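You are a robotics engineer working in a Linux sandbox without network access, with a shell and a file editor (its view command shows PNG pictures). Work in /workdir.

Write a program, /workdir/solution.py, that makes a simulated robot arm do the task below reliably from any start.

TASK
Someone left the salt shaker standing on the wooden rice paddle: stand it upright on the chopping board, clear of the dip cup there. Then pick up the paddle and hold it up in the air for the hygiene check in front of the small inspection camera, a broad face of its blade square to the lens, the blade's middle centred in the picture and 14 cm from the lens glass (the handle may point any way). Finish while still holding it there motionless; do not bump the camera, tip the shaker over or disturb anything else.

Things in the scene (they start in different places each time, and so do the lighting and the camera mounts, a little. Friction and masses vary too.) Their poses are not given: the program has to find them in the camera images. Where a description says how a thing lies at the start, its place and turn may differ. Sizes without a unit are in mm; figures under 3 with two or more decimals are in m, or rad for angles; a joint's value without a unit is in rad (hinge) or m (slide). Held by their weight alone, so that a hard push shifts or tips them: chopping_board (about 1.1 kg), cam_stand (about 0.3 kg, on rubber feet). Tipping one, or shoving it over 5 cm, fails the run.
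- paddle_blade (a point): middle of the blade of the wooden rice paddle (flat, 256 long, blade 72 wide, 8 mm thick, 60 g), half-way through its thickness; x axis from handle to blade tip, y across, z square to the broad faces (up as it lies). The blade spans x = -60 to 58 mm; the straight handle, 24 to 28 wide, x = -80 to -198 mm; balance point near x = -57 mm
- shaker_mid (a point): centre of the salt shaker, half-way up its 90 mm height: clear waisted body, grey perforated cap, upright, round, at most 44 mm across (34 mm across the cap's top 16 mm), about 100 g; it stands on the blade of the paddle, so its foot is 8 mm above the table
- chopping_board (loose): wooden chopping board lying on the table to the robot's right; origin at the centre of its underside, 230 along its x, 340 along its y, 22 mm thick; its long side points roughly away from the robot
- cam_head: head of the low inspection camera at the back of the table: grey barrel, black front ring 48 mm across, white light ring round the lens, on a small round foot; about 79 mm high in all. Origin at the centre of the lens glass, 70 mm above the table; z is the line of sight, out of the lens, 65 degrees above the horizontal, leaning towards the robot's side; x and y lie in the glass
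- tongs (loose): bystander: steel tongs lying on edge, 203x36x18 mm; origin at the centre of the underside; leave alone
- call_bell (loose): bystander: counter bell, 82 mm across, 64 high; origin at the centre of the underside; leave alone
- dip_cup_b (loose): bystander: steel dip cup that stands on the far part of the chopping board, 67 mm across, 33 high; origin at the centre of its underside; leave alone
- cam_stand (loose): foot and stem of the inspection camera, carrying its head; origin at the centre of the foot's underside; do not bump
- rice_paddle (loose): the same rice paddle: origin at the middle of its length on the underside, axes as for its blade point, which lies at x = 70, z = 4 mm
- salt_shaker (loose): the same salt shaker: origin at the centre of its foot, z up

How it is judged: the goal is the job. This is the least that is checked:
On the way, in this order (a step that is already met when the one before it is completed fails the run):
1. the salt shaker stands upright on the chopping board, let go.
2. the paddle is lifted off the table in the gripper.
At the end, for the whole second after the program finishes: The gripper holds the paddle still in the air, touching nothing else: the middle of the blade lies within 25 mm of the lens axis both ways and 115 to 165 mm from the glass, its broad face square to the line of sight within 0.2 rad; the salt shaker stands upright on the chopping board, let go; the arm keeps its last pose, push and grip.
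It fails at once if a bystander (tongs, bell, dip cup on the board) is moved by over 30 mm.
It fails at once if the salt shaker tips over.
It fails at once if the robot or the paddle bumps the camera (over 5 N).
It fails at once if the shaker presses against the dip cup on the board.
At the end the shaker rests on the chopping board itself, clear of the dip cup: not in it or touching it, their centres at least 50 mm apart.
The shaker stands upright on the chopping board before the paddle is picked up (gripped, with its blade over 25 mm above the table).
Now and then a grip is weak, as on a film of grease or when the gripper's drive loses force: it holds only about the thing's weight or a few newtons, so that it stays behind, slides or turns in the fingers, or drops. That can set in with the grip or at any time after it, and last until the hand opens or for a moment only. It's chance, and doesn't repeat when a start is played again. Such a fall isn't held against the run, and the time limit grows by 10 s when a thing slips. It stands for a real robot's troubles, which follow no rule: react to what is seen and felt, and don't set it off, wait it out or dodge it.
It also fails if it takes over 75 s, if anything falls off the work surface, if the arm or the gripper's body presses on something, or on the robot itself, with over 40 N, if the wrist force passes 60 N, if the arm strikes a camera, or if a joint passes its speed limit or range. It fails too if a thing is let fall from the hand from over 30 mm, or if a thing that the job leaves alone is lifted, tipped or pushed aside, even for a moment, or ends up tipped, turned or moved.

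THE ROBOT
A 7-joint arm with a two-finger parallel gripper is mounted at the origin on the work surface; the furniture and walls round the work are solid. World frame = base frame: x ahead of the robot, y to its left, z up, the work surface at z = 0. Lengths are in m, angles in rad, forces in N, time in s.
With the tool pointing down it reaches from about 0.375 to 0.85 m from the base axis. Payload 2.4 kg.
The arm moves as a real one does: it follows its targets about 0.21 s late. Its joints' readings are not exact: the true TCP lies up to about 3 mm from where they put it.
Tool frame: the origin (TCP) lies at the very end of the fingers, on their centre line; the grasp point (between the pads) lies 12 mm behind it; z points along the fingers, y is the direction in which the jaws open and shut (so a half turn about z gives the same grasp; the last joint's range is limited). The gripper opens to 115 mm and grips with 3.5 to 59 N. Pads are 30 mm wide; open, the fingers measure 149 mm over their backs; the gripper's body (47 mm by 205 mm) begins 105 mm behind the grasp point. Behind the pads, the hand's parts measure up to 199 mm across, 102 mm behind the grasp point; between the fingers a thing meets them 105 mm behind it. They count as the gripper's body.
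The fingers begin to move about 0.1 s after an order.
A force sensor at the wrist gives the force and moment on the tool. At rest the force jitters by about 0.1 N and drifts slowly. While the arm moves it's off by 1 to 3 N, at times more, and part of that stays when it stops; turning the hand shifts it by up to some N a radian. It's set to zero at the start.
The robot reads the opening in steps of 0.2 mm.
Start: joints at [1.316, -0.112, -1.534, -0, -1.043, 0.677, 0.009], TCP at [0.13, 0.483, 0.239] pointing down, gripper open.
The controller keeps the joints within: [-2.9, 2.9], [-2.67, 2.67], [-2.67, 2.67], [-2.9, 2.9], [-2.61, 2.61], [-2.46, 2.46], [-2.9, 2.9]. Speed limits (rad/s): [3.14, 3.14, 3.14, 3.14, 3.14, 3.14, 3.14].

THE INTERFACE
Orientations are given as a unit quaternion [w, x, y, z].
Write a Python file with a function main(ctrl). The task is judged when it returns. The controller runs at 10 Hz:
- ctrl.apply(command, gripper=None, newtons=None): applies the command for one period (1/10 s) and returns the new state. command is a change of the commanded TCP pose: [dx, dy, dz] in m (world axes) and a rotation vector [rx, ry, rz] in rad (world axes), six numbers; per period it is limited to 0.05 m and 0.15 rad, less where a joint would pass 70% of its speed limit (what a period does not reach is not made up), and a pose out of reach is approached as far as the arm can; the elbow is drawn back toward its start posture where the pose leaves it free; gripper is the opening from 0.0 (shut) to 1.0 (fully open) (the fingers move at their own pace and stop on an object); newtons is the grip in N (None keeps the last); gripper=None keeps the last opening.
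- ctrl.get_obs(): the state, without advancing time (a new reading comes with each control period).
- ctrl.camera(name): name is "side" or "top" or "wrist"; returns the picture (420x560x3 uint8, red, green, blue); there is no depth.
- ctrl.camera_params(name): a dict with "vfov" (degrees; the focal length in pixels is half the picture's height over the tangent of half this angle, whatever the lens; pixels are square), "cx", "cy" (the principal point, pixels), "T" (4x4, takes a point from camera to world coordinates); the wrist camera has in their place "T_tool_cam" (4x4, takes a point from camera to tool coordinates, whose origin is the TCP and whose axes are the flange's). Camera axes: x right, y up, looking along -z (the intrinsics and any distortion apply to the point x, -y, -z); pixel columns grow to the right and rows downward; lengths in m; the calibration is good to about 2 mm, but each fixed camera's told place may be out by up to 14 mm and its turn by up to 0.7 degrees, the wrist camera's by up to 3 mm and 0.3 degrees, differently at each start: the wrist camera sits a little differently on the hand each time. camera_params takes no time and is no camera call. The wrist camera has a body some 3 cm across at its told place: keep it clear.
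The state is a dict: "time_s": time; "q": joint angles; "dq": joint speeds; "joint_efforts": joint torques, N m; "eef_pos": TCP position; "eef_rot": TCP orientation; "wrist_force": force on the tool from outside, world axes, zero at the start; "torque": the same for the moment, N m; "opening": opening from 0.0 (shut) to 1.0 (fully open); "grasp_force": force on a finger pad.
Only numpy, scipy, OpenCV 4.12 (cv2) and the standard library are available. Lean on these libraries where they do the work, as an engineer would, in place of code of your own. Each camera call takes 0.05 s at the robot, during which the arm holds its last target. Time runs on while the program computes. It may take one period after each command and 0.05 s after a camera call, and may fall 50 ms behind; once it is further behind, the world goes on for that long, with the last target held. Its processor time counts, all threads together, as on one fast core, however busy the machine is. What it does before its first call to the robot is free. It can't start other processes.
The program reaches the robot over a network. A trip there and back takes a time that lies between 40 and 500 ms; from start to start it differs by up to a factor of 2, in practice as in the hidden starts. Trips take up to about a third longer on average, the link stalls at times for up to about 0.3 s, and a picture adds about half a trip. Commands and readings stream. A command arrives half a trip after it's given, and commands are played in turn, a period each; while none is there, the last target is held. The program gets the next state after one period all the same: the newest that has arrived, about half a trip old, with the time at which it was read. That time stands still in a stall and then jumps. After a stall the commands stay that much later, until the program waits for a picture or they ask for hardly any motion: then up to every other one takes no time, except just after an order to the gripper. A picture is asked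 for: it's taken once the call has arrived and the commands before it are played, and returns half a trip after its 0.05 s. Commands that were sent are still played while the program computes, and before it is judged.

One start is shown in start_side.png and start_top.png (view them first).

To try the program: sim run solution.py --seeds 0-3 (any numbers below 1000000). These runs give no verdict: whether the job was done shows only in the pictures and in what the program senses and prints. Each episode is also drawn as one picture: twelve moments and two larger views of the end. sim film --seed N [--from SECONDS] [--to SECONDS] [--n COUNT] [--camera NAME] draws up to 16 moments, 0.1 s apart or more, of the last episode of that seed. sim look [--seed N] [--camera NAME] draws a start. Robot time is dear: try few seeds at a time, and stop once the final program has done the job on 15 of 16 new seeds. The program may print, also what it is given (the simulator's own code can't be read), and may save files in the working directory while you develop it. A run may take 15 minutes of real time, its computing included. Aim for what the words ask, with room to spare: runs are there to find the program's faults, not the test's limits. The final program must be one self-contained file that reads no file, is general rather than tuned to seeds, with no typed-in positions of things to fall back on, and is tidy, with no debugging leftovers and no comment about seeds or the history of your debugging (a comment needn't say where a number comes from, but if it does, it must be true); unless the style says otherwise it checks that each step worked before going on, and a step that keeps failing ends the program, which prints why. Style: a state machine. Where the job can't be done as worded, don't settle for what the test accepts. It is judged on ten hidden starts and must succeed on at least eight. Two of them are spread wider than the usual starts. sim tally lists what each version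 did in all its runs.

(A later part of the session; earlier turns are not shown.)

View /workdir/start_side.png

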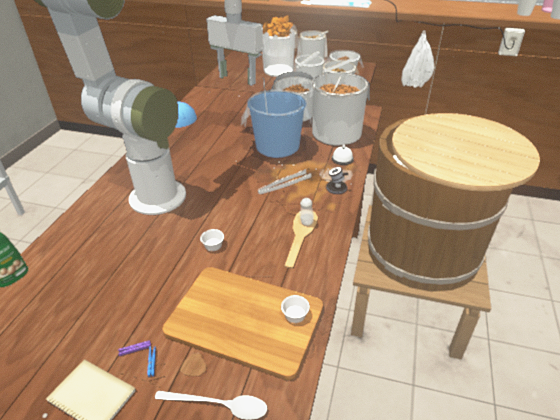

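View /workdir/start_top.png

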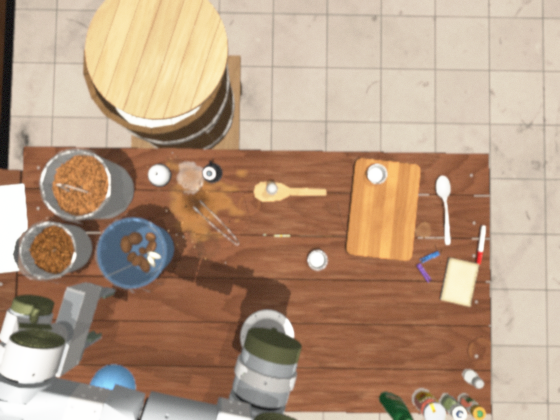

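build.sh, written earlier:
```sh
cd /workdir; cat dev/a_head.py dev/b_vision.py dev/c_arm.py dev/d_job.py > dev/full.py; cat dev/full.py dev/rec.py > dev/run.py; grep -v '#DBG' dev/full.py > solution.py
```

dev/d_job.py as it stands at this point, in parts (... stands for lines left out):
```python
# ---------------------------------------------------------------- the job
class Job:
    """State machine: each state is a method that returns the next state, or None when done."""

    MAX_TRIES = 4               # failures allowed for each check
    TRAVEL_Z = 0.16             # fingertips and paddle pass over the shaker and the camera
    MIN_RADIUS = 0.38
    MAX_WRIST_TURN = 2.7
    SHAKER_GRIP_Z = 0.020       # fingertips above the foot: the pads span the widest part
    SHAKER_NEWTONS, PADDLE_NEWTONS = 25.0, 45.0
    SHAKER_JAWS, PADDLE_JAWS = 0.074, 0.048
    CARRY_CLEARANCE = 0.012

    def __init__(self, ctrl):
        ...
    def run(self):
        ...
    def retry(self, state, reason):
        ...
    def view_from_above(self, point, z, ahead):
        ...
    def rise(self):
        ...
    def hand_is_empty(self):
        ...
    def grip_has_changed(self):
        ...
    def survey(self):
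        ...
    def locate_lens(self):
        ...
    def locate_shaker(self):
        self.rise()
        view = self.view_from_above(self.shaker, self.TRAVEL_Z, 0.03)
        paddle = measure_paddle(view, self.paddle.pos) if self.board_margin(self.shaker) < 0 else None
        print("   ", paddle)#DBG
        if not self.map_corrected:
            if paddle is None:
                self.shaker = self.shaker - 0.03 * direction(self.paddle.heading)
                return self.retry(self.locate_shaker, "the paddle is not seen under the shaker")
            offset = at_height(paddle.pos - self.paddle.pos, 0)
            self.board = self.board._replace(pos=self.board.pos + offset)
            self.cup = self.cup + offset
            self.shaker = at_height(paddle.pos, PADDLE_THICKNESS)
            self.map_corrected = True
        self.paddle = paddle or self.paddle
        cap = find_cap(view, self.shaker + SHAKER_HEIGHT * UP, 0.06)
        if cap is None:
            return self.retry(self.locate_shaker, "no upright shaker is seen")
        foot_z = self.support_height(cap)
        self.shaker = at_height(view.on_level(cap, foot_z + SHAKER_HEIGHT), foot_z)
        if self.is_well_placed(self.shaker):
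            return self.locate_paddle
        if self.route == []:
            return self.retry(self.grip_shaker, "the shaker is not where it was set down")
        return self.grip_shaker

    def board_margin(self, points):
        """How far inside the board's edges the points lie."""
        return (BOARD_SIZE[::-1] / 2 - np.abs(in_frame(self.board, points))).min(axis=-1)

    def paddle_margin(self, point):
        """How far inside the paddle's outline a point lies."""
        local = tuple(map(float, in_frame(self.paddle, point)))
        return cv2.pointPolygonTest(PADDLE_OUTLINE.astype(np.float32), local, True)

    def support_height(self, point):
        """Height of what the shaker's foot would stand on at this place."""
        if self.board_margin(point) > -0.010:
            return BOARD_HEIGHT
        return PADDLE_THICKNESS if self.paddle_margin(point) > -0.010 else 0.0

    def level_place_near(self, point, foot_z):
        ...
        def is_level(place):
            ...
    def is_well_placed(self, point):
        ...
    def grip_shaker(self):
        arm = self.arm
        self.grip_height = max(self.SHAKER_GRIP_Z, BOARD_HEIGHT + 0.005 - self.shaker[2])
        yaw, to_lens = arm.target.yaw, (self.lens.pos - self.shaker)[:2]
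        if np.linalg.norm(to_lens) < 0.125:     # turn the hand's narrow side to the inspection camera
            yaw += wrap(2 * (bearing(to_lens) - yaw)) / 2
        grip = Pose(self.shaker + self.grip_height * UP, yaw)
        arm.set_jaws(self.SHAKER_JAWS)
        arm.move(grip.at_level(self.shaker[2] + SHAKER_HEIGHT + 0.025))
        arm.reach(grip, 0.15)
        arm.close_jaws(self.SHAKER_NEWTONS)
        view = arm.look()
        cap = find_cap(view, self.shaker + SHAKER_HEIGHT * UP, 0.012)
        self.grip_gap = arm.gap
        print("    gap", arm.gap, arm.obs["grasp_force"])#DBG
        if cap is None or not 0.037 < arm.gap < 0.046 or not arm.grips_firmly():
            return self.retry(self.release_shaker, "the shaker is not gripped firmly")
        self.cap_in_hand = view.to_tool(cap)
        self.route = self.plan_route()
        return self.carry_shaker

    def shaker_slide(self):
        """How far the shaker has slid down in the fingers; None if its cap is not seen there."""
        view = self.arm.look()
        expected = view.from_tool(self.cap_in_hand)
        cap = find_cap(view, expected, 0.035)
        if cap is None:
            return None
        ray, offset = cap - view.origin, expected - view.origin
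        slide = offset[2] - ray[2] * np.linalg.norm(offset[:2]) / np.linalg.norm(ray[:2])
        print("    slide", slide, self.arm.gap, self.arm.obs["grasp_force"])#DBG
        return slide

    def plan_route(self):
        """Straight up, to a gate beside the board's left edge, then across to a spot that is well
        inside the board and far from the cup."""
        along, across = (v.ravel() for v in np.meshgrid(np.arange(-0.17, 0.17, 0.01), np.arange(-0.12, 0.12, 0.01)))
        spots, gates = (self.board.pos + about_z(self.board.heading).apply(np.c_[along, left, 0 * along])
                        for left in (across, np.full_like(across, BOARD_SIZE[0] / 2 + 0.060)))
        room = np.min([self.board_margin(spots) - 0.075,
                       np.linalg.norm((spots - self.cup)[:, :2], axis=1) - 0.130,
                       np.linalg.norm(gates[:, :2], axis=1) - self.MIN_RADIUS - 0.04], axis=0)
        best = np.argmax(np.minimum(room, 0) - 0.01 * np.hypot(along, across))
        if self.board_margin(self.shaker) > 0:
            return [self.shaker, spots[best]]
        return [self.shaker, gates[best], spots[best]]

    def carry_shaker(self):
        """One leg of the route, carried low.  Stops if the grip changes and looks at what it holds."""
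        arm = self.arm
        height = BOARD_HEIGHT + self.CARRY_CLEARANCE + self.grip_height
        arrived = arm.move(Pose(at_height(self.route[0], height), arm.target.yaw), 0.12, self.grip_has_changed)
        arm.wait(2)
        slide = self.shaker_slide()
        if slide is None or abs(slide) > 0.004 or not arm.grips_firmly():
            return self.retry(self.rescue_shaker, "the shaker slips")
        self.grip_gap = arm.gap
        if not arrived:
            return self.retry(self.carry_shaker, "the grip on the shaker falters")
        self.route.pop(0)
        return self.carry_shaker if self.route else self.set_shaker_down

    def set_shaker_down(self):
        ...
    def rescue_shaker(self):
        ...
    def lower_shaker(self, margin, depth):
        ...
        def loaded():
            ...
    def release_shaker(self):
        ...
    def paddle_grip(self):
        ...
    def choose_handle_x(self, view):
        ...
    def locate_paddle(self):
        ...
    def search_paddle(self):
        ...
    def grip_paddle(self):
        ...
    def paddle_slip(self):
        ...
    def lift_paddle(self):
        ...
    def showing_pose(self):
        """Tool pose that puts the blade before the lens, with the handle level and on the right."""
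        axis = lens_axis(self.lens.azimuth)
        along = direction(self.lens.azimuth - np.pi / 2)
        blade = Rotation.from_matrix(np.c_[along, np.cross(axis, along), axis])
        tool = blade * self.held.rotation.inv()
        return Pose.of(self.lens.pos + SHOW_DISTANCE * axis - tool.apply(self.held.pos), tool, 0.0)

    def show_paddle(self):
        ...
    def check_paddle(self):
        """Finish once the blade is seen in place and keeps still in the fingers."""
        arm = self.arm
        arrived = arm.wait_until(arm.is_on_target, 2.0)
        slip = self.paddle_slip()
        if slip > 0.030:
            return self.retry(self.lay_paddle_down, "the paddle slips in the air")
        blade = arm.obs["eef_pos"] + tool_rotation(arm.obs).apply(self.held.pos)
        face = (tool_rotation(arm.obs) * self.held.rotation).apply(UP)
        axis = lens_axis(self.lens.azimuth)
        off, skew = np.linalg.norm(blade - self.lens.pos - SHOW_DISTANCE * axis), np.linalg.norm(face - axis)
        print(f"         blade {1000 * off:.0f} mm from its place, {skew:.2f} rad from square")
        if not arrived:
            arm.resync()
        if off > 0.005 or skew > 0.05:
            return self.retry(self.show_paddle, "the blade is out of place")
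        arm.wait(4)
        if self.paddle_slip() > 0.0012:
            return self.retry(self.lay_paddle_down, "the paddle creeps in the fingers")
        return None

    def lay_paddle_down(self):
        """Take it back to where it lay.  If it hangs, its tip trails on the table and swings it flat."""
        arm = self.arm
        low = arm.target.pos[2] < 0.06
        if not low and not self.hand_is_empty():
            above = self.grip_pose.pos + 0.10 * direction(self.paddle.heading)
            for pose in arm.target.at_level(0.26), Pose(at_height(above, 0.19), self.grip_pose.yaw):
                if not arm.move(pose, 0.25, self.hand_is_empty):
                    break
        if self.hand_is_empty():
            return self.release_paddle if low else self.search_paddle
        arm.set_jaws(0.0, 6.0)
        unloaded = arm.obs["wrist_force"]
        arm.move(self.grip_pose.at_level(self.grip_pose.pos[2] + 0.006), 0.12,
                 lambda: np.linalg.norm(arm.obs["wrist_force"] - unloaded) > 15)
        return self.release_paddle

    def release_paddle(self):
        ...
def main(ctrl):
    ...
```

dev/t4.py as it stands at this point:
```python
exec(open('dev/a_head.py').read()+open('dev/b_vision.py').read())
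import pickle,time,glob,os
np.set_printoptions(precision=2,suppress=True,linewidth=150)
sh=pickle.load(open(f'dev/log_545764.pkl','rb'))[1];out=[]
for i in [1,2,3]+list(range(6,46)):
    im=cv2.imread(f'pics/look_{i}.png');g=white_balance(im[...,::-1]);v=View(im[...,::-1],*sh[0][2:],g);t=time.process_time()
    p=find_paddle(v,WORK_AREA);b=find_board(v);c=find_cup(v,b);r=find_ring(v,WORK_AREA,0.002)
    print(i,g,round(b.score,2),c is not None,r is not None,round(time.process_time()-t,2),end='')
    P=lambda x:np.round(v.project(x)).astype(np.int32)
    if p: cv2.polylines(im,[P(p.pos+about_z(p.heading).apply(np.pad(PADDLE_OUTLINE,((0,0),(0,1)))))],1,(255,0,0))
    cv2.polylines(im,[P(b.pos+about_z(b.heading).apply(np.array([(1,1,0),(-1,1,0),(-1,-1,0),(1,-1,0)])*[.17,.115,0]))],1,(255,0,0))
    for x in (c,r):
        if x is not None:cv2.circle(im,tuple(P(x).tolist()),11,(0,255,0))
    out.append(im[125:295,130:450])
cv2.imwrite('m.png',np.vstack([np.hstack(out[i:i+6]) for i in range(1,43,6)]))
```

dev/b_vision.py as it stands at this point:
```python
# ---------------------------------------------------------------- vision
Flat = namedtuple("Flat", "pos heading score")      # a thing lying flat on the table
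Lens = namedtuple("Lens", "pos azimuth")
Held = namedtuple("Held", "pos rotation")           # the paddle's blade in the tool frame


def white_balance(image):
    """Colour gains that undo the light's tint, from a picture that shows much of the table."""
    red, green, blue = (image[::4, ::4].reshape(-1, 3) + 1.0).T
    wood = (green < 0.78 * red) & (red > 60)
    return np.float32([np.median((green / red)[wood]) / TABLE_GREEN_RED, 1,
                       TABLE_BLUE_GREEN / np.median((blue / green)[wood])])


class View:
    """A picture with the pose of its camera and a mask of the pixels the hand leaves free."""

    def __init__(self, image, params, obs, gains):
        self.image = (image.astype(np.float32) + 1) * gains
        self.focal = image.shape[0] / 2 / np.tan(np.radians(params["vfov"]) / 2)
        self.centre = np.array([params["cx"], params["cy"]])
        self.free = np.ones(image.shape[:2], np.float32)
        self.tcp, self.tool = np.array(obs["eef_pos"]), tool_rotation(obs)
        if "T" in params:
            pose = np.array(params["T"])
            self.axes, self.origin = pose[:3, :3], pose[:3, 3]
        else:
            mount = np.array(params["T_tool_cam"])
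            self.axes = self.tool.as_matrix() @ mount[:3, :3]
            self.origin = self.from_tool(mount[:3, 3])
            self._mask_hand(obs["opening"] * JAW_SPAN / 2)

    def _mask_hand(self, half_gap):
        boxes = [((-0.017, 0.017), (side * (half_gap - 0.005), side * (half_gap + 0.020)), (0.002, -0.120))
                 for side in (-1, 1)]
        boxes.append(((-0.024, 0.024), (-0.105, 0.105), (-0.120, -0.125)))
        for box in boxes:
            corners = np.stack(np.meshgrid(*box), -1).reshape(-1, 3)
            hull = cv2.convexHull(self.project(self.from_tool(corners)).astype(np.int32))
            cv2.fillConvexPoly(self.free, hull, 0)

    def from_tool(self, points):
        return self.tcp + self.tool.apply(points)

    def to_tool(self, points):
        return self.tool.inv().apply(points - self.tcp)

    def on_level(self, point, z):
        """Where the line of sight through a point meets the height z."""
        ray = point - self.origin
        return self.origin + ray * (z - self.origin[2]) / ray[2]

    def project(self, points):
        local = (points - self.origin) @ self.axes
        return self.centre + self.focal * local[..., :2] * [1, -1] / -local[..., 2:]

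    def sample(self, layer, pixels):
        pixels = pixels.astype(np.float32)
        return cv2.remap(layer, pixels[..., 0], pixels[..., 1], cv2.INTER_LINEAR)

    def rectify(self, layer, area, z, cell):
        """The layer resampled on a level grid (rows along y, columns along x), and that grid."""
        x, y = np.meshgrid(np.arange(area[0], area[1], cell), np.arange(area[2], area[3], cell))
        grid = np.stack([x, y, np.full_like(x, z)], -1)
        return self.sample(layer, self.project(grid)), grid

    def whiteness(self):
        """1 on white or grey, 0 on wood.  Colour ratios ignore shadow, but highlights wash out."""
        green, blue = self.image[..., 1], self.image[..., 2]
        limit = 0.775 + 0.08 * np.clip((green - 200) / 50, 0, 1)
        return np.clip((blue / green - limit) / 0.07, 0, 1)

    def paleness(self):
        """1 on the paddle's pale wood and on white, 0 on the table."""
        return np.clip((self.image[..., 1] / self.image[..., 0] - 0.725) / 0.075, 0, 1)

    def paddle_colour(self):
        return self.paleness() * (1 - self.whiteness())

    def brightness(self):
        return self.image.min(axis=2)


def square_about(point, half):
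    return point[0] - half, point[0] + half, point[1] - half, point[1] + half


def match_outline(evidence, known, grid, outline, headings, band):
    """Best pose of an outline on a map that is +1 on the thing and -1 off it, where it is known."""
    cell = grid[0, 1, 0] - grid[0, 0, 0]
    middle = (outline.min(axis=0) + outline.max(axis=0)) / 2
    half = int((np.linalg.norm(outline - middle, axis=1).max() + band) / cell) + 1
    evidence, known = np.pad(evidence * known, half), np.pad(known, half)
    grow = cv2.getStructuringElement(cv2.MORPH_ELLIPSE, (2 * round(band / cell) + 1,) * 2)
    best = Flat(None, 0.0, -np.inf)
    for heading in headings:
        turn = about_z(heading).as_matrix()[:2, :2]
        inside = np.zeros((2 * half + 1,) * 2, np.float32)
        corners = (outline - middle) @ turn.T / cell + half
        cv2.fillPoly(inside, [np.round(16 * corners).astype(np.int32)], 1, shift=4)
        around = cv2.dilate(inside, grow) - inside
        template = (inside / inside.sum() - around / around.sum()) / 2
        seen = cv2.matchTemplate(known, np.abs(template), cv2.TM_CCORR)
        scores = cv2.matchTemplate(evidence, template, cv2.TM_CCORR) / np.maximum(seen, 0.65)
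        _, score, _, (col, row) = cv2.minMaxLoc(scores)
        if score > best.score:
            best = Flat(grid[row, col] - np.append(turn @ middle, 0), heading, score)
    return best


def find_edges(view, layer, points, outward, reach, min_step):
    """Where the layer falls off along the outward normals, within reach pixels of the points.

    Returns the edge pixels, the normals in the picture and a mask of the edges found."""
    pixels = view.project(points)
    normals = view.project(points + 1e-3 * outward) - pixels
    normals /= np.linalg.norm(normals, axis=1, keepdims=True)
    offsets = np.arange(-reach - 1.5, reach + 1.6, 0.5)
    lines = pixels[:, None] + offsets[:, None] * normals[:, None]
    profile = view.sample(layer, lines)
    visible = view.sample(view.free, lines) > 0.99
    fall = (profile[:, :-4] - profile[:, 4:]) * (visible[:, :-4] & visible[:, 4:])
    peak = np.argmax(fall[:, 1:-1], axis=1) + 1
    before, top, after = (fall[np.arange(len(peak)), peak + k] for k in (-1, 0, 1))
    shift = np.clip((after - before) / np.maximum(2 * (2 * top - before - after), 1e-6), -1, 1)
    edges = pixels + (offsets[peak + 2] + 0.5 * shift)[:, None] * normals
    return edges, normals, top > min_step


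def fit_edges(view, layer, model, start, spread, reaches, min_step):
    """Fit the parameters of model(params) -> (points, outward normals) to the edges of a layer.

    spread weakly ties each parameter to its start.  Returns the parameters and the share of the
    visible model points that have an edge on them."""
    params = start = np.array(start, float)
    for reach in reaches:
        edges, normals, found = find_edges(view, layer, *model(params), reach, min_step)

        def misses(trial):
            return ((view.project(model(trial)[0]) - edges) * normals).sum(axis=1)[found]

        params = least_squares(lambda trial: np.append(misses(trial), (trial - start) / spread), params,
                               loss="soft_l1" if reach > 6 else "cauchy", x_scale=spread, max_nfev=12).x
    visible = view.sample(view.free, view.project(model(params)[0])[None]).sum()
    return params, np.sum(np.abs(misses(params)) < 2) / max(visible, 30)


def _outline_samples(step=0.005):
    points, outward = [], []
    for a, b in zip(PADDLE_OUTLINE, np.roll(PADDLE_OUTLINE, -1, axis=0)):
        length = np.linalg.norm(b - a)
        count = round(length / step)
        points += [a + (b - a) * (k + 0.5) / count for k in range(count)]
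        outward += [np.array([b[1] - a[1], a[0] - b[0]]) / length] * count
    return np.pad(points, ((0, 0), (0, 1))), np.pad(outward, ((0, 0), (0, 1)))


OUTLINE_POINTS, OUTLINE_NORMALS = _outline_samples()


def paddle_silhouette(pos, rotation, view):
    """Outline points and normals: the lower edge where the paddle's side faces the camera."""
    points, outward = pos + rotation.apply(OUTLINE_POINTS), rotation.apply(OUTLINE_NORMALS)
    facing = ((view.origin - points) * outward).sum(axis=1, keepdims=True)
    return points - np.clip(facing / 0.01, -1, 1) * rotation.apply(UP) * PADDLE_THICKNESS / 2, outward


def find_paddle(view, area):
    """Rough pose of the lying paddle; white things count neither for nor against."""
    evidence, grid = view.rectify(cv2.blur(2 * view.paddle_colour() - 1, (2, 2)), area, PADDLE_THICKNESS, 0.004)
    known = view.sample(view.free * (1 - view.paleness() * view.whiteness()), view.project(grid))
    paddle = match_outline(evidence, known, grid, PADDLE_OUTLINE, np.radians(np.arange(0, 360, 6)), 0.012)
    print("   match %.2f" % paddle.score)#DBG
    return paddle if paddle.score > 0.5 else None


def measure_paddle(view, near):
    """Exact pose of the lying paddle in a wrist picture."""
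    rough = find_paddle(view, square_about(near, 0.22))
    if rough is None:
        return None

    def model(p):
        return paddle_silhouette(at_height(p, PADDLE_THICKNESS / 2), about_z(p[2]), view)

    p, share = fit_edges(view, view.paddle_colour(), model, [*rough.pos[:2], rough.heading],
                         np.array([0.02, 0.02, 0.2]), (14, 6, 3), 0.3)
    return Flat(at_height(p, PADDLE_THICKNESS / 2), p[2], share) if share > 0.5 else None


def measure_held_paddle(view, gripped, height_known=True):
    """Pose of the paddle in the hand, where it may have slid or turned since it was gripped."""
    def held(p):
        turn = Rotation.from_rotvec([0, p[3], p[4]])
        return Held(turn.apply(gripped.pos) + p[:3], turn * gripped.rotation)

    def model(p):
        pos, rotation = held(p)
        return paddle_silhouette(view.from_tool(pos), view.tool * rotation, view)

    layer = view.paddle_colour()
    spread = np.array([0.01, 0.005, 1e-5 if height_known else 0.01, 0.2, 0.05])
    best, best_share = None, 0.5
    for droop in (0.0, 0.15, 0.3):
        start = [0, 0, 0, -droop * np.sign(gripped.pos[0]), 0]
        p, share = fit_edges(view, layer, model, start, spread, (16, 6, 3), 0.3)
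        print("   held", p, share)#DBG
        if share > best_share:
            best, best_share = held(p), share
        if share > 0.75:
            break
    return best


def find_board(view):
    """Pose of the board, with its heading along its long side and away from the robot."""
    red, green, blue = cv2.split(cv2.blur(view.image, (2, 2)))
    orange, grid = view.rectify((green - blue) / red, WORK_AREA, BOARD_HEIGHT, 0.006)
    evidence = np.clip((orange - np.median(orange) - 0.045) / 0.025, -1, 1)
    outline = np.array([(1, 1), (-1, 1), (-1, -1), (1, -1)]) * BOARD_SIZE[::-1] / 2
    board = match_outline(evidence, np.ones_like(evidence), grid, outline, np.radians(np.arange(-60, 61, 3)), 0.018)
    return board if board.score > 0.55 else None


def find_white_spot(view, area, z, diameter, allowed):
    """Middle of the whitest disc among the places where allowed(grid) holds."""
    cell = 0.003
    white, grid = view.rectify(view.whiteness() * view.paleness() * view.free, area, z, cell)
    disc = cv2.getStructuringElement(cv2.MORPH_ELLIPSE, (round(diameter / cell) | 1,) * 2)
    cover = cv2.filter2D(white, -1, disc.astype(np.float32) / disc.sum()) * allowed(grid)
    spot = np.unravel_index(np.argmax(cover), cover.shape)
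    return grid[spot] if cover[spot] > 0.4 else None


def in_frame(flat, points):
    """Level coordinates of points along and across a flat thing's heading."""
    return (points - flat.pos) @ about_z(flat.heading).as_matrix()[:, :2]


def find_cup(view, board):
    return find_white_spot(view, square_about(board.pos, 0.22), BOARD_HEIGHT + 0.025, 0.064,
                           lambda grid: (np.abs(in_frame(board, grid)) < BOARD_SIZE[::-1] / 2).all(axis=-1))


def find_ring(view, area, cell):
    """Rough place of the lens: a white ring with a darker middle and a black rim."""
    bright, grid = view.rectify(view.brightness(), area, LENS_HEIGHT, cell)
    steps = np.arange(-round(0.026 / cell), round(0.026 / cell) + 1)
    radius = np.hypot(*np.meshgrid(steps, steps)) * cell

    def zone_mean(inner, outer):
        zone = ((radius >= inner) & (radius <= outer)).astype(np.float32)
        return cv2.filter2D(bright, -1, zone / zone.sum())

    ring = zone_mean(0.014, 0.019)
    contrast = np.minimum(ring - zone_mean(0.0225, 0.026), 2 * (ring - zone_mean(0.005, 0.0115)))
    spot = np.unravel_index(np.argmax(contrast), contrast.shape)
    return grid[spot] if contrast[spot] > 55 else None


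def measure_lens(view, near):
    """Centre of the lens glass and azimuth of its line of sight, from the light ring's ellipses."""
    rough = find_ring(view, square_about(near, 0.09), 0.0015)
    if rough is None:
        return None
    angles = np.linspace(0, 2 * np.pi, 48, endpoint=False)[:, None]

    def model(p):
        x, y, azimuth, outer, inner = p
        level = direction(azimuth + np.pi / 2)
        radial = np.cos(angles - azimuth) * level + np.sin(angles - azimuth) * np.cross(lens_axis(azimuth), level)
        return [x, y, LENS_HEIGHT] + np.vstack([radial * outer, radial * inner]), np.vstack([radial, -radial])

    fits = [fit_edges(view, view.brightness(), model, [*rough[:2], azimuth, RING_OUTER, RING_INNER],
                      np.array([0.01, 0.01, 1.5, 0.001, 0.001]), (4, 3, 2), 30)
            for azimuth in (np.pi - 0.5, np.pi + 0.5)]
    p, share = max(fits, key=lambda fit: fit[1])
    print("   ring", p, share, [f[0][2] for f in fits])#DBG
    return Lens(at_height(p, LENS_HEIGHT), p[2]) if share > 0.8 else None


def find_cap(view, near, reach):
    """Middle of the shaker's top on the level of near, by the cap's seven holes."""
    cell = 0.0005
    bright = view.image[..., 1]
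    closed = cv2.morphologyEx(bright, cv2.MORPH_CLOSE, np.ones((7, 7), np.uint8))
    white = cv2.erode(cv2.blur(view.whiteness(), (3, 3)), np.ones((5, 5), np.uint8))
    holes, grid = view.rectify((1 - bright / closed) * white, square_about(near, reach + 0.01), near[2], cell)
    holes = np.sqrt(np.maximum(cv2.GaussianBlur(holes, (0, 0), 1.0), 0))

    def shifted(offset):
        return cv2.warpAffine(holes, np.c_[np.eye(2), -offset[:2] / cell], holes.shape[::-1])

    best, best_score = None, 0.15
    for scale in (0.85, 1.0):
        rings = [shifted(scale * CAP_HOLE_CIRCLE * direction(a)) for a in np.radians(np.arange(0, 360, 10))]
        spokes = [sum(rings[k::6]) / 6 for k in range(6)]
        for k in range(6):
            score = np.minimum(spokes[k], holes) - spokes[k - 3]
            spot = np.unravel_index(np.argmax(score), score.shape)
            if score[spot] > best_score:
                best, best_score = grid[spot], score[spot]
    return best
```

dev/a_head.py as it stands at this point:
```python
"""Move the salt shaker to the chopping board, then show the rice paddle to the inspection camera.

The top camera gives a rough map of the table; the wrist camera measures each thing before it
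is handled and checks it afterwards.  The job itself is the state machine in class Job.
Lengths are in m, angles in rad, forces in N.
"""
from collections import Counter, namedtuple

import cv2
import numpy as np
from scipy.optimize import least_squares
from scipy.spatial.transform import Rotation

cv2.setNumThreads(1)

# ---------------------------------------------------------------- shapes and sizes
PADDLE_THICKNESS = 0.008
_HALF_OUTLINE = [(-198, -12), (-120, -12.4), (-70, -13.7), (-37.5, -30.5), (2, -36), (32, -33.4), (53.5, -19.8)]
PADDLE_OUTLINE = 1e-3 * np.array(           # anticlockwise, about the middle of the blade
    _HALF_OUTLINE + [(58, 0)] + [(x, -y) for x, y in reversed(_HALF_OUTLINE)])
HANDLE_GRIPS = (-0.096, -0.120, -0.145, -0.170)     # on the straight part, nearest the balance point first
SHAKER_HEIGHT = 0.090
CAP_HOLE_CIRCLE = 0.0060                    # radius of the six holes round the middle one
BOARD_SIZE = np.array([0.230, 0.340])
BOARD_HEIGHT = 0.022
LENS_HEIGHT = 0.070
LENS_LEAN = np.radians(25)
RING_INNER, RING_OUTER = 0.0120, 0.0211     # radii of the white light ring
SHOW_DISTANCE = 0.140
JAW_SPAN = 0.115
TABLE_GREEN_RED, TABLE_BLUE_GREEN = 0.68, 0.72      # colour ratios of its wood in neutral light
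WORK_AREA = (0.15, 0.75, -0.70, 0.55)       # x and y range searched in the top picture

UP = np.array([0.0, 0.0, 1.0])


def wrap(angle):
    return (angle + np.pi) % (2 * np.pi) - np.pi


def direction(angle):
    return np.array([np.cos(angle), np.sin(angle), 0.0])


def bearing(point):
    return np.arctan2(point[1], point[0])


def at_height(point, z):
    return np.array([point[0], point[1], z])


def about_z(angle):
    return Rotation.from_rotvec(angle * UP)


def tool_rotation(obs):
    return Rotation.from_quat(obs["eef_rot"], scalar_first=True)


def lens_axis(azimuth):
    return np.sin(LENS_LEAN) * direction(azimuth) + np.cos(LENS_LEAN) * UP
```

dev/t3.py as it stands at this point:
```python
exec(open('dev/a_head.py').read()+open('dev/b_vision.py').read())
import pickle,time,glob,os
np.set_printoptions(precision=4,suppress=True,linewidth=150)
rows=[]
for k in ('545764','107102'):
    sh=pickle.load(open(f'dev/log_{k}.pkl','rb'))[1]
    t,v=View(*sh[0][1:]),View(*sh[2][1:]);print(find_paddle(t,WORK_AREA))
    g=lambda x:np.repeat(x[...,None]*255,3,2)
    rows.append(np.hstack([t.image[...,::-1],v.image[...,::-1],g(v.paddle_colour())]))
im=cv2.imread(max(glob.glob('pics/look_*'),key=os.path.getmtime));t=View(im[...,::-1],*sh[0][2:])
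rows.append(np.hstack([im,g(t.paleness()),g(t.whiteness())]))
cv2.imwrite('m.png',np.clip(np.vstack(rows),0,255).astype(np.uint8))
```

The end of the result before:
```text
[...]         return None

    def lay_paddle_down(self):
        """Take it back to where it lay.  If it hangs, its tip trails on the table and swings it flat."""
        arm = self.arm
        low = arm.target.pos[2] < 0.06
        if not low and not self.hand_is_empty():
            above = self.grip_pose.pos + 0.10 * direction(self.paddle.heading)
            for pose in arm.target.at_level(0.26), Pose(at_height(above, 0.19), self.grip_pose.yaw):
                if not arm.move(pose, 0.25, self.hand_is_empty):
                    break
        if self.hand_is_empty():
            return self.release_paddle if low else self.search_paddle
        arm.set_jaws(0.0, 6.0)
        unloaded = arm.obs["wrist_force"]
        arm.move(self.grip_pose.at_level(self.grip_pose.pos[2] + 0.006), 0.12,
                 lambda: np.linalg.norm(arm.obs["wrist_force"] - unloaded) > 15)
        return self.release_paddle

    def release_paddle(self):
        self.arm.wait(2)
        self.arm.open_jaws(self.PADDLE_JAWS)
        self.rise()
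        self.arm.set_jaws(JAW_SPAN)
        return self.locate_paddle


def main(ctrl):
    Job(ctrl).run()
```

```bash
cd /workdir; python3 - <<'E'
def between(a,b,new):
    global s
    i=s.index(a);j=s.index(b,i);s=s[:i]+new+s[j:]
def rep(a,b):
    global s
    assert a in s,a
    s=s.replace(a,b)
s=open('dev/d_job.py').read()
rep('''        """Tool pose that puts the blade before the lens, with the handle level and on the right."""
        axis = lens_axis(self.lens.azimuth)
        along = direction(self.lens.azimuth - np.pi / 2)
        blade = Rotation.from_matrix(np.c_[along, np.cross(axis, along), axis])
''','''        """Tool pose that puts the blade before the lens, with the handle on the right."""
        axis = lens_axis(self.lens.azimuth)
        heading = self.lens.azimuth - np.pi / 2     # keeps the handle level
        if self.gripped.pos[0] > 0:                 # gripped the other way round: spare the last joint
            heading = max(heading, self.MIN_REVERSED_HEADING)
        across = np.cross(axis, direction(heading))
        across /= np.linalg.norm(across)
        blade = Rotation.from_matrix(np.c_[np.cross(across, axis), across, axis])
''')
rep("    MAX_WRIST_TURN = 2.7\n","    MAX_WRIST_TURN = 2.7\n    MIN_REVERSED_HEADING = 1.9\n")
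rep("self.grip_pose.pos + 0.10 *","self.grip_pose.pos + 0.08 *")
rep('''        slide = offset[2] - ray[2] * np.linalg.norm(offset[:2]) / np.linalg.norm(ray[:2])
        print("    slide", slide, self.arm.gap, self.arm.obs["grasp_force"])#DBG
        return slide
''','''        return offset[2] - ray[2] * np.linalg.norm(offset[:2]) / np.linalg.norm(ray[:2])
''')
rep('''        arm = self.arm
        self.shaker = at_height(arm.target.pos, BOARD_HEIGHT)
''','''        self.shaker = at_height(self.arm.target.pos, BOARD_HEIGHT)
''')
rep("(BOARD_SIZE[::-1] / 2 - np.abs(in_frame(self.board, points))).min(axis=-1)","margin_on(self.board, points)")
between("    def board_margin","    def paddle_margin","")
s=s.replace("self.board_margin(","board_margin(self.board, ").replace("BOARD_SIZE[0] / 2","BOARD_SIZE[1] / 2")
open('dev/d_job.py','w').write(s)
s=open('dev/b_vision.py').read()
between("def find_white_spot","def find_ring",'''def in_frame(flat, points):
    """Level coordinates of points along and across a flat thing's heading."""
    return (points - flat.pos) @ about_z(flat.heading).as_matrix()[:, :2]


def board_margin(board, points):
    """How far inside the board's edges the points lie."""
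    return (BOARD_SIZE / 2 - np.abs(in_frame(board, points))).min(axis=-1)


def find_cup(view, board):
    """Middle of the whitest cup-sized disc on the board."""
    cell = 0.003
    white, grid = view.rectify(view.whiteness() * view.paleness(), square_about(board.pos, 0.22),
                               BOARD_HEIGHT + 0.025, cell)
    disc = cv2.getStructuringElement(cv2.MORPH_ELLIPSE, (round(CUP_DIAMETER / cell) | 1,) * 2)
    cover = cv2.filter2D(white, -1, disc.astype(np.float32) / disc.sum()) * (board_margin(board, grid) > 0.02)
    spot = np.unravel_index(np.argmax(cover), cover.shape)
    return grid[spot] if cover[spot] > 0.4 else None


''')
rep("BOARD_SIZE[::-1]","BOARD_SIZE")
open('dev/b_vision.py','w').write(s)
s=open('dev/a_head.py').read()
rep("BOARD_SIZE = np.array([0.230, 0.340])","BOARD_SIZE = np.array([0.340, 0.230])       # along and across its heading")
rep("LENS_HEIGHT =","CUP_DIAMETER = 0.067\nLENS_HEIGHT =")
open('dev/a_head.py','w').write(s)
E
sh dev/build.sh; python3 dev/t4.py | grep -c "True True"; sed 's/MAX_WRIST_TURN = 2.7/MAX_WRIST_TURN = 0.1/' dev/run.py > dev/rev.py; sim run dev/rev.py --seeds 21 > out.txt; sim run dev/rev.py --seeds 11 >> out.txt; grep -vE "Flat\(pos|Lens\(|^ +cap \[|match|ring|slide [0-9.]+e-" out.txt
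```

View /workdir/m.png

```text
43
seed 21: ran (34.78 s, 0.34 s of it while the program computed)
  peaks (forces smoothed over 0.04 s; joint_speed as a share of its limit): {'wrist_N': 7.19, 'joint_speed': 0.59}
  printed:
      0.0 s  survey
      0.1 s  locate_lens
      3.0 s  locate_shaker
      5.2 s  grip_shaker
        gap 0.0409530437044745 24.99965806666296
      8.6 s  carry_shaker
      9.8 s  carry_shaker
     12.7 s  carry_shaker
     15.0 s  set_shaker_down
       touch [ 0.4337 -0.3648  0.0415] [ 0.4335 -0.3648  0.0402] [-0.3031 -0.1671  1.0711]
     17.6 s  release_shaker
     19.1 s  locate_shaker
        None
     20.9 s  locate_paddle
        clutter {-0.096: 0.03, -0.12: 0.03, -0.145: 0.03, -0.17: 0.03}
     23.2 s  grip_paddle
       touch [ 0.4567 -0.0473  0.0014] [ 0.4564 -0.0473  0.0002] [-1.6065 -0.4927  4.9443]
        gap 0.02595378078390565 45.40832526301307 [ 0.4206 -2.1009  2.2416]
     27.6 s  lift_paddle
       held [-0.0013  0.0004 -0.     -0.0125 -0.0044] 0.9889064976228209
        gap 0.02595378078390565 44.908555934308325
     29.1 s  show_paddle
     32.0 s  check_paddle
       held [-0.0014  0.0005 -0.      0.0261 -0.0112] 0.95
        gap 0.02595378078390565 44.91137619201602
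             blade 4 mm from its place, 0.04 rad from square
       held [-0.0015  0.0005 -0.      0.0347 -0.0118] 0.925
        gap 0.02595378078390565 44.91267751841269
    Done: the shaker is on the board and the paddle is held before the camera.
    log 107102 margin [1.58 2.37 0.71 2.53 1.56 1.69 0.71] qend [ 0.75 -0.16 -1.73 -0.37 -0.91  0.44  2.08]
seed 21 drawn, picture: /workdir/pics/film_24_21.png
1 run
seed 11: ran (37.68 s, 0.36 s of it while the program computed)
  peaks (forces smoothed over 0.04 s; joint_speed as a share of its limit): {'wrist_N': 9.33, 'joint_speed': 0.46}
  printed:
      0.0 s  survey
      0.2 s  locate_lens
      3.0 s  locate_shaker
      5.4 s  grip_shaker
        gap 0.0409530437044745 25.000238846987486
      9.0 s  carry_shaker
     10.2 s  carry_shaker
     12.7 s  carry_shaker
     15.1 s  set_shaker_down
       touch [ 0.3805 -0.3881  0.0418] [ 0.3801 -0.388   0.0402] [-0.9681  0.6304  0.8054]
     17.7 s  release_shaker
     19.3 s  locate_shaker
        None
     21.2 s  locate_paddle
        clutter {-0.096: 0.03, -0.12: 0.03, -0.145: 0.03, -0.17: 0.03}
     24.1 s  grip_paddle
       touch [0.437  0.0536 0.0014] [ 0.4366  0.0536 -0.0002] [-0.7054 -0.3488  3.8322]
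        gap 0.02595378078390565 45.14924388471492 [ 1.5705 -0.3926  0.8862]
     28.8 s  lift_paddle
       held [-0.     -0.0004 -0.      0.0101  0.0109] 1.0
        gap 0.02595378078390565 44.96300562075703
     30.3 s  show_paddle
     34.2 s  check_paddle
       held [ 0.0001 -0.0005 -0.      0.0326  0.0079] 0.9743589743589743
        gap 0.02595378078390565 44.96159924132343
             blade 2 mm from its place, 0.02 rad from square
       held [ 0.0001 -0.0005 -0.      0.0324  0.0079] 0.9743589743589743
        gap 0.02595378078390565 44.961435971790706
    Done: the shaker is on the board and the paddle is held before the camera.
    log 528724 margin [1.58 2.23 0.66 2.5  1.45 1.78 0.83] qend [ 0.76 -0.34 -1.87 -0.4  -0.99  0.43  2.07]
seed 11 drawn, picture: /workdir/pics/film_25_11.png
1 run
```

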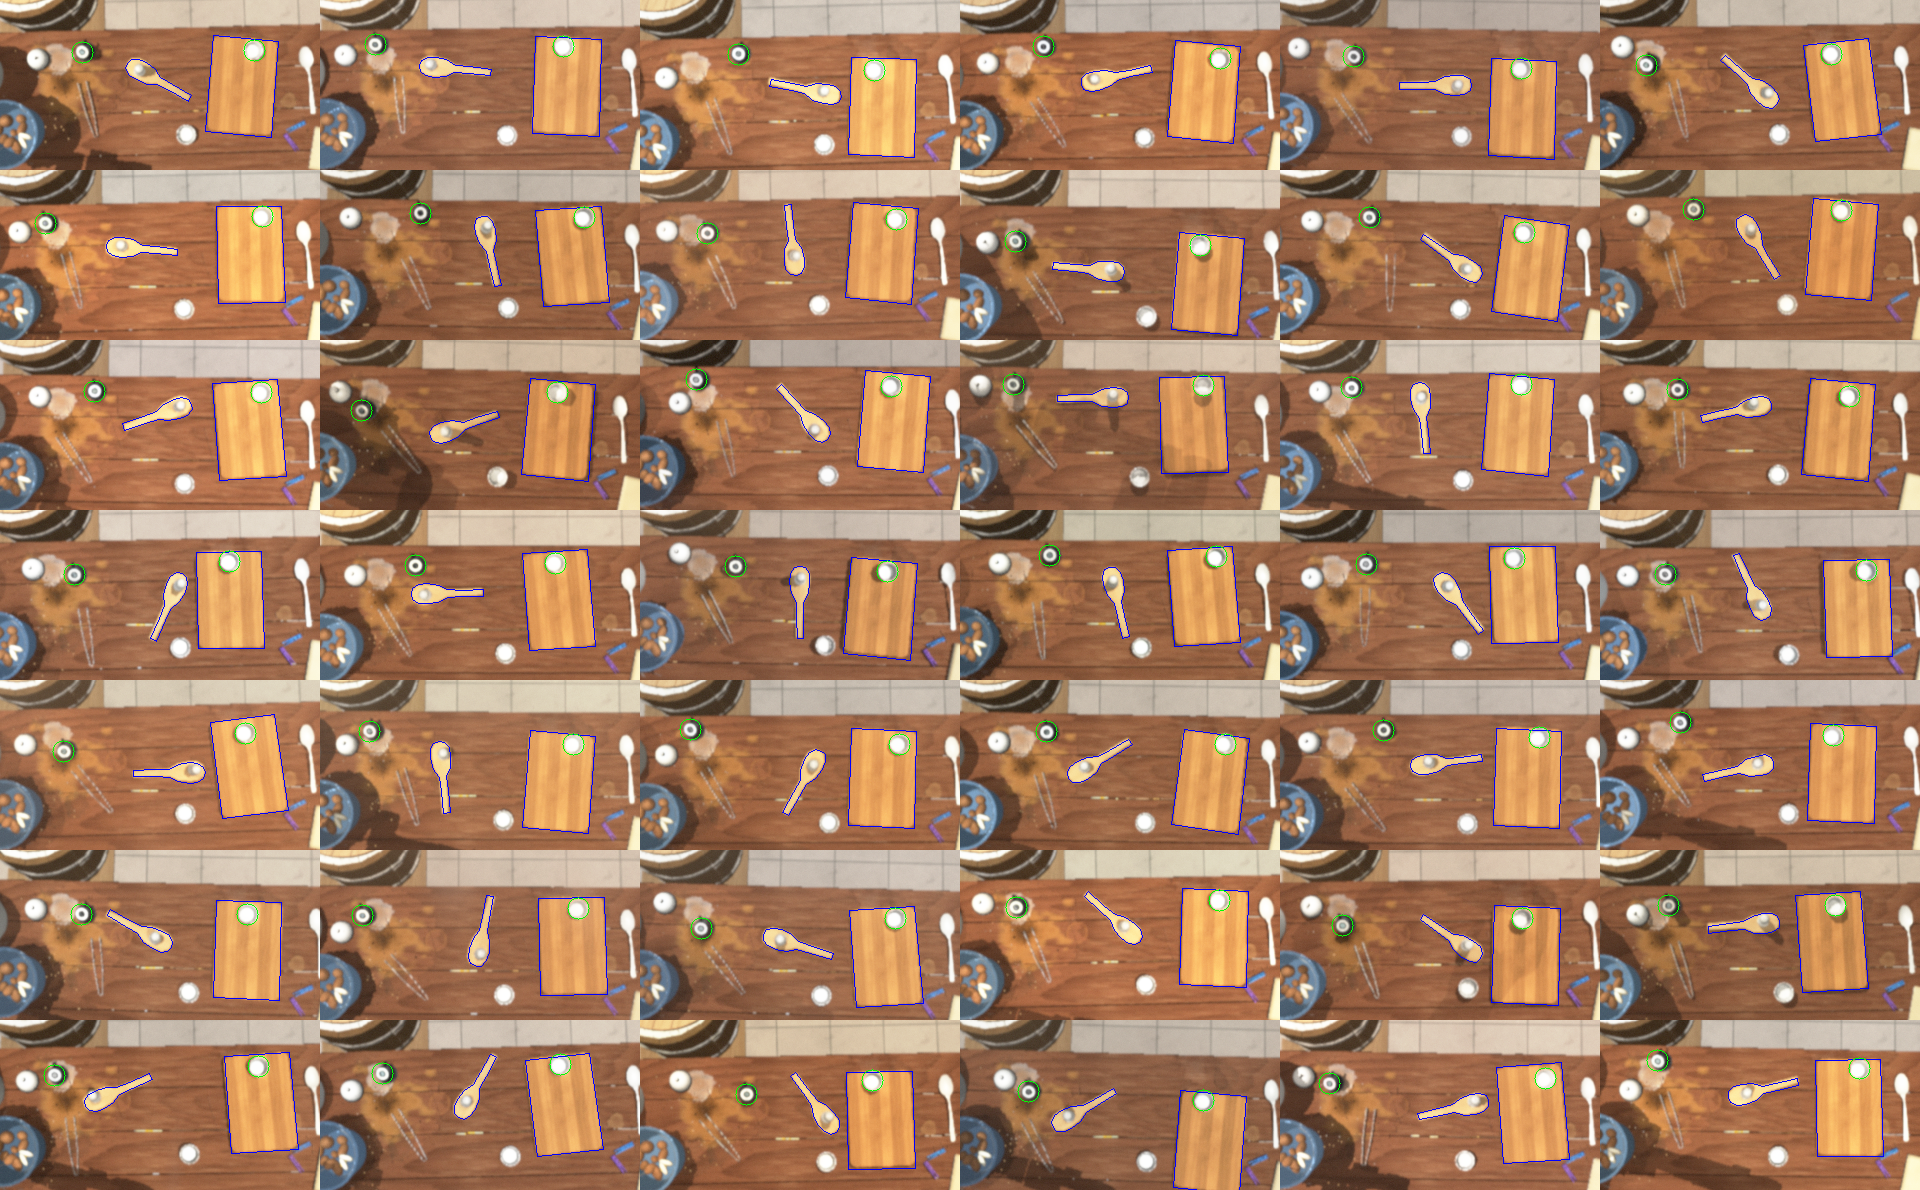

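```bash
cd /workdir; python3 - <<'E'
s=open('dev/d_job.py').read()
a='''        if self.paddle_slip() > 0.0012:
            return self.retry(self.lay_paddle_down, "the paddle creeps in the fingers")
        return None
'''
assert a in s
s=s.replace(a,'''        if self.paddle_slip() > 0.0015:
            reason = "the paddle creeps in the fingers"
            return self.retry(self.lay_paddle_down if self.failures[reason] else self.check_paddle, reason)
        return None
''')
open('dev/d_job.py','w').write(s)
E
sh dev/build.sh
cat > dev/t8.py <<'E'
exec(open('dev/a_head.py').read()+open('dev/b_vision.py').read())
import pickle
out=[]
for k,rev in (('107102',1),('528724',1),('663058',0),('730392',0),('031882',0),('896716',0)):
    sh=pickle.load(open(f'dev/log_{k}.pkl','rb'))[1];t=View(*sh[0][1:],white_balance(sh[0][1]))
    L=measure_lens(View(*sh[1][1:],white_balance(sh[1][1])),find_ring(t,WORK_AREA,.002));ax=lens_axis(L.azimuth)
    v=View(*sh[-2][1:],np.float32([1,1,1]));c=v.project(L.pos+.07*ax).astype(int)-50
    im=cv2.resize(sh[-2][1][c[1]:c[1]+100,c[0]:c[0]+100,::-1],None,fx=6,fy=6,interpolation=cv2.INTER_CUBIC)
    h=L.azimuth-np.pi/2;h=max(h,1.9) if rev else h;y=np.cross(ax,direction(h));y/=np.linalg.norm(y);x=np.cross(y,ax)
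    P=lambda p:((v.project(p)-c+.5)*6).astype(np.int32)
    a=np.linspace(0,6.3,30)[:,None]
    cv2.polylines(im,[P(L.pos+.021*(np.cos(a)*x+np.sin(a)*y)),P(L.pos+.14*ax+PADDLE_OUTLINE[:,:1]*x+PADDLE_OUTLINE[:,1:]*y)],1,(0,255,0));out.append(im)
cv2.imwrite('m.png',np.vstack([np.hstack(out[:3]),np.hstack(out[3:])]))
E
python3 dev/t8.py
```

View /workdir/m.png

```text
   ring [0.56690379 0.33763426 2.86377144 0.02112479 0.01225552] 1.0 [np.float64(2.863771443626324), np.float64(2.8649758126421614)]
   ring [0.52083249 0.2744514  2.79281638 0.02101133 0.01197185] 1.0 [np.float64(2.7928163810258098), np.float64(2.7937248733770614)]
   ring [0.56352028 0.09070464 2.81127855 0.02136829 0.01202582] 1.0 [np.float64(2.8112785537535565), np.float64(2.813478982151584)]
   ring [0.51401759 0.19159668 3.4044169  0.02118024 0.01195252] 1.0 [np.float64(3.404416900362045), np.float64(3.409416542870472)]
   ring [0.5711884  0.26943059 3.31560365 0.02142578 0.01185997] 1.0 [np.float64(3.315603645885648), np.float64(3.3173172907659407)]
   ring [0.59330164 0.17171863 2.92394588 0.02127144 0.01203876] 1.0 [np.float64(2.9239458776219416), np.float64(2.9252334707883043)]
```

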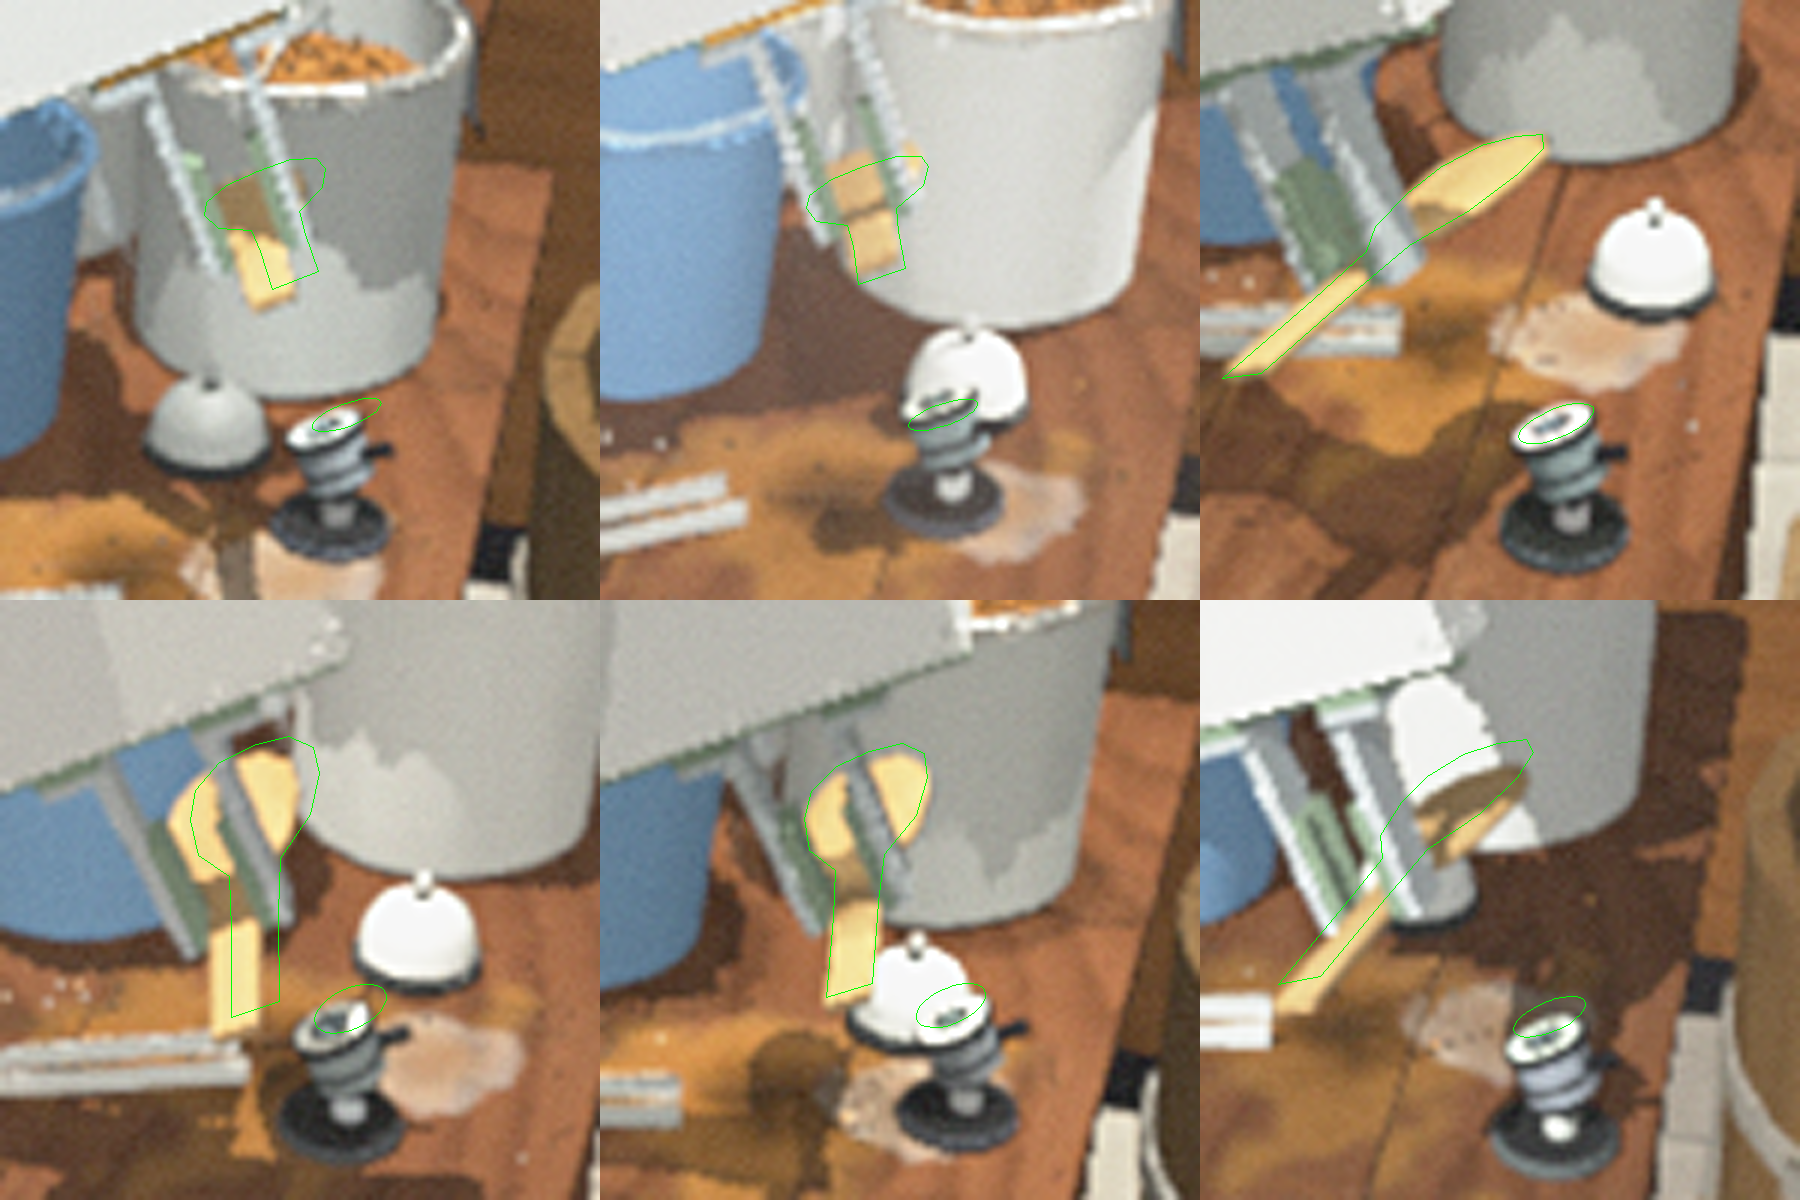

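```bash
cd /workdir; grep -c DBG solution.py; awk 'length>120' solution.py; sim run solution.py --seeds 100-107 > f1.txt; awk '/^ +[0-9.]+ s  /{printf "%s@%s ", $3,$1; next}{print}' f1.txt
```

```text
0
seed 100: ran (35.51 s, 0.36 s of it while the program computed)
  peaks (forces smoothed over 0.04 s; joint_speed as a share of its limit): {'wrist_N': 9.69, 'joint_speed': 0.53}
  printed:
survey@0.0 locate_lens@0.1 locate_shaker@3.0 grip_shaker@5.8 carry_shaker@9.1 carry_shaker@10.3 carry_shaker@11.5 set_shaker_down@13.9 release_shaker@16.5 locate_shaker@18.0 locate_paddle@19.4 grip_paddle@22.1 lift_paddle@26.6 show_paddle@28.1 check_paddle@33.0              blade 1 mm from its place, 0.01 rad from square
    Done: the shaker is on the board and the paddle is held before the camera.
seed 101: ran (36.39 s, 0.4 s of it while the program computed)
  peaks (forces smoothed over 0.04 s; joint_speed as a share of its limit): {'wrist_N': 12.38, 'joint_speed': 0.51}
  printed:
survey@0.0 locate_lens@0.2 locate_shaker@3.1 grip_shaker@5.9 carry_shaker@9.3 carry_shaker@10.5 carry_shaker@12.3 set_shaker_down@14.7 release_shaker@17.3 locate_shaker@18.8 locate_paddle@20.4 grip_paddle@22.8 lift_paddle@27.6 show_paddle@29.2 check_paddle@33.7              blade 1 mm from its place, 0.01 rad from square
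    Done: the shaker is on the board and the paddle is held before the camera.
seed 102: ran (44.61 s, 0.47 s of it while the program computed)
  peaks (forces smoothed over 0.04 s; joint_speed as a share of its limit): {'wrist_N': 33.96, 'joint_speed': 0.43}
  printed:
survey@0.0 locate_lens@0.2 locate_shaker@3.2 grip_shaker@5.5 carry_shaker@9.0 carry_shaker@10.2 carry_shaker@13.0 set_shaker_down@15.5 release_shaker@18.1 locate_shaker@19.7 locate_paddle@21.5 grip_paddle@24.9              the handle is not gripped firmly
release_paddle@29.6 locate_paddle@31.5 grip_paddle@32.8 lift_paddle@37.4 show_paddle@39.0 check_paddle@41.6              blade 1 mm from its place, 0.01 rad from square
    Done: the shaker is on the board and the paddle is held before the camera.
seed 103: ran (34.64 s, 0.59 s of it while the program computed)
  peaks (forces smoothed over 0.04 s; joint_speed as a share of its limit): {'wrist_N': 6.55, 'joint_speed': 0.36}
  printed:
survey@0.0 locate_lens@0.1 locate_shaker@3.4 grip_shaker@5.2 carry_shaker@8.6 carry_shaker@9.7 carry_shaker@12.6 set_shaker_down@15.0 release_shaker@17.6 locate_shaker@19.1 locate_paddle@21.0 grip_paddle@23.4 lift_paddle@28.0 show_paddle@29.5 check_paddle@32.2              blade 1 mm from its place, 0.00 rad from square
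    Done: the shaker is on the board and the paddle is held before the camera.
seed 104: ran (36.63 s, 0.42 s of it while the program computed)
  peaks (forces smoothed over 0.04 s; joint_speed as a share of its limit): {'wrist_N': 7.05, 'joint_speed': 0.43}
  printed:
survey@0.0 locate_lens@0.1 locate_shaker@2.9 grip_shaker@5.1 carry_shaker@8.6 carry_shaker@9.8 carry_shaker@12.2 set_shaker_down@14.9 release_shaker@17.5 locate_shaker@19.0 locate_paddle@20.8 grip_paddle@23.6 lift_paddle@28.2 show_paddle@29.7 check_paddle@34.0              blade 1 mm from its place, 0.00 rad from square
    Done: the shaker is on the board and the paddle is held before the camera.
seed 105: ran (37.96 s, 0.5 s of it while the program computed)
  peaks (forces smoothed over 0.04 s; joint_speed as a share of its limit): {'wrist_N': 9.72, 'joint_speed': 0.53}
  printed:
survey@0.0 locate_lens@0.1 locate_shaker@3.1 grip_shaker@5.3 carry_shaker@8.7 carry_shaker@9.9 carry_shaker@12.9 set_shaker_down@15.3 release_shaker@17.8 locate_shaker@19.4 locate_paddle@21.3 grip_paddle@24.2 lift_paddle@28.9 show_paddle@30.4 check_paddle@35.4              blade 1 mm from its place, 0.00 rad from square
    Done: the shaker is on the board and the paddle is held before the camera.
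seed 106: ran (2.88 s, 0.78 s of it while the program computed)
  peaks (forces smoothed over 0.04 s; joint_speed as a share of its limit): {'wrist_N': 1.19, 'joint_speed': 0.01}
  printed:
survey@0.0              no inspection camera in the top picture
survey@0.1              no inspection camera in the top picture
survey@0.5              no inspection camera in the top picture
survey@1.0     Stopped in survey: no inspection camera in the top picture, 4 times.
seed 107: ran (45.01 s, 0.59 s of it while the program computed)
  peaks (forces smoothed over 0.04 s; joint_speed as a share of its limit): {'wrist_N': 8.99, 'joint_speed': 0.42}
  printed:
survey@0.0 locate_lens@0.2 locate_shaker@3.6 grip_shaker@5.2 carry_shaker@8.9 carry_shaker@10.1 carry_shaker@13.6 set_shaker_down@16.0 release_shaker@18.6 locate_shaker@20.2 locate_paddle@22.5 grip_paddle@25.9              the handle is not gripped firmly
release_paddle@30.6 locate_paddle@32.5 grip_paddle@33.8 lift_paddle@38.5 show_paddle@40.0 check_paddle@42.3              blade 1 mm from its place, 0.00 rad from square
    Done: the shaker is on the board and the paddle is held before the camera.
seed 100 drawn, picture: /workdir/pics/film_33_100.png
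seed 101 drawn, picture: /workdir/pics/film_33_101.png
seed 102 drawn, picture: /workdir/pics/film_33_102.png
seed 103 drawn, picture: /workdir/pics/film_33_103.png
seed 104 drawn, picture: /workdir/pics/film_33_104.png
seed 105 drawn, picture: /workdir/pics/film_33_105.png
seed 107 drawn, picture: /workdir/pics/film_33_107.png
8 run
```

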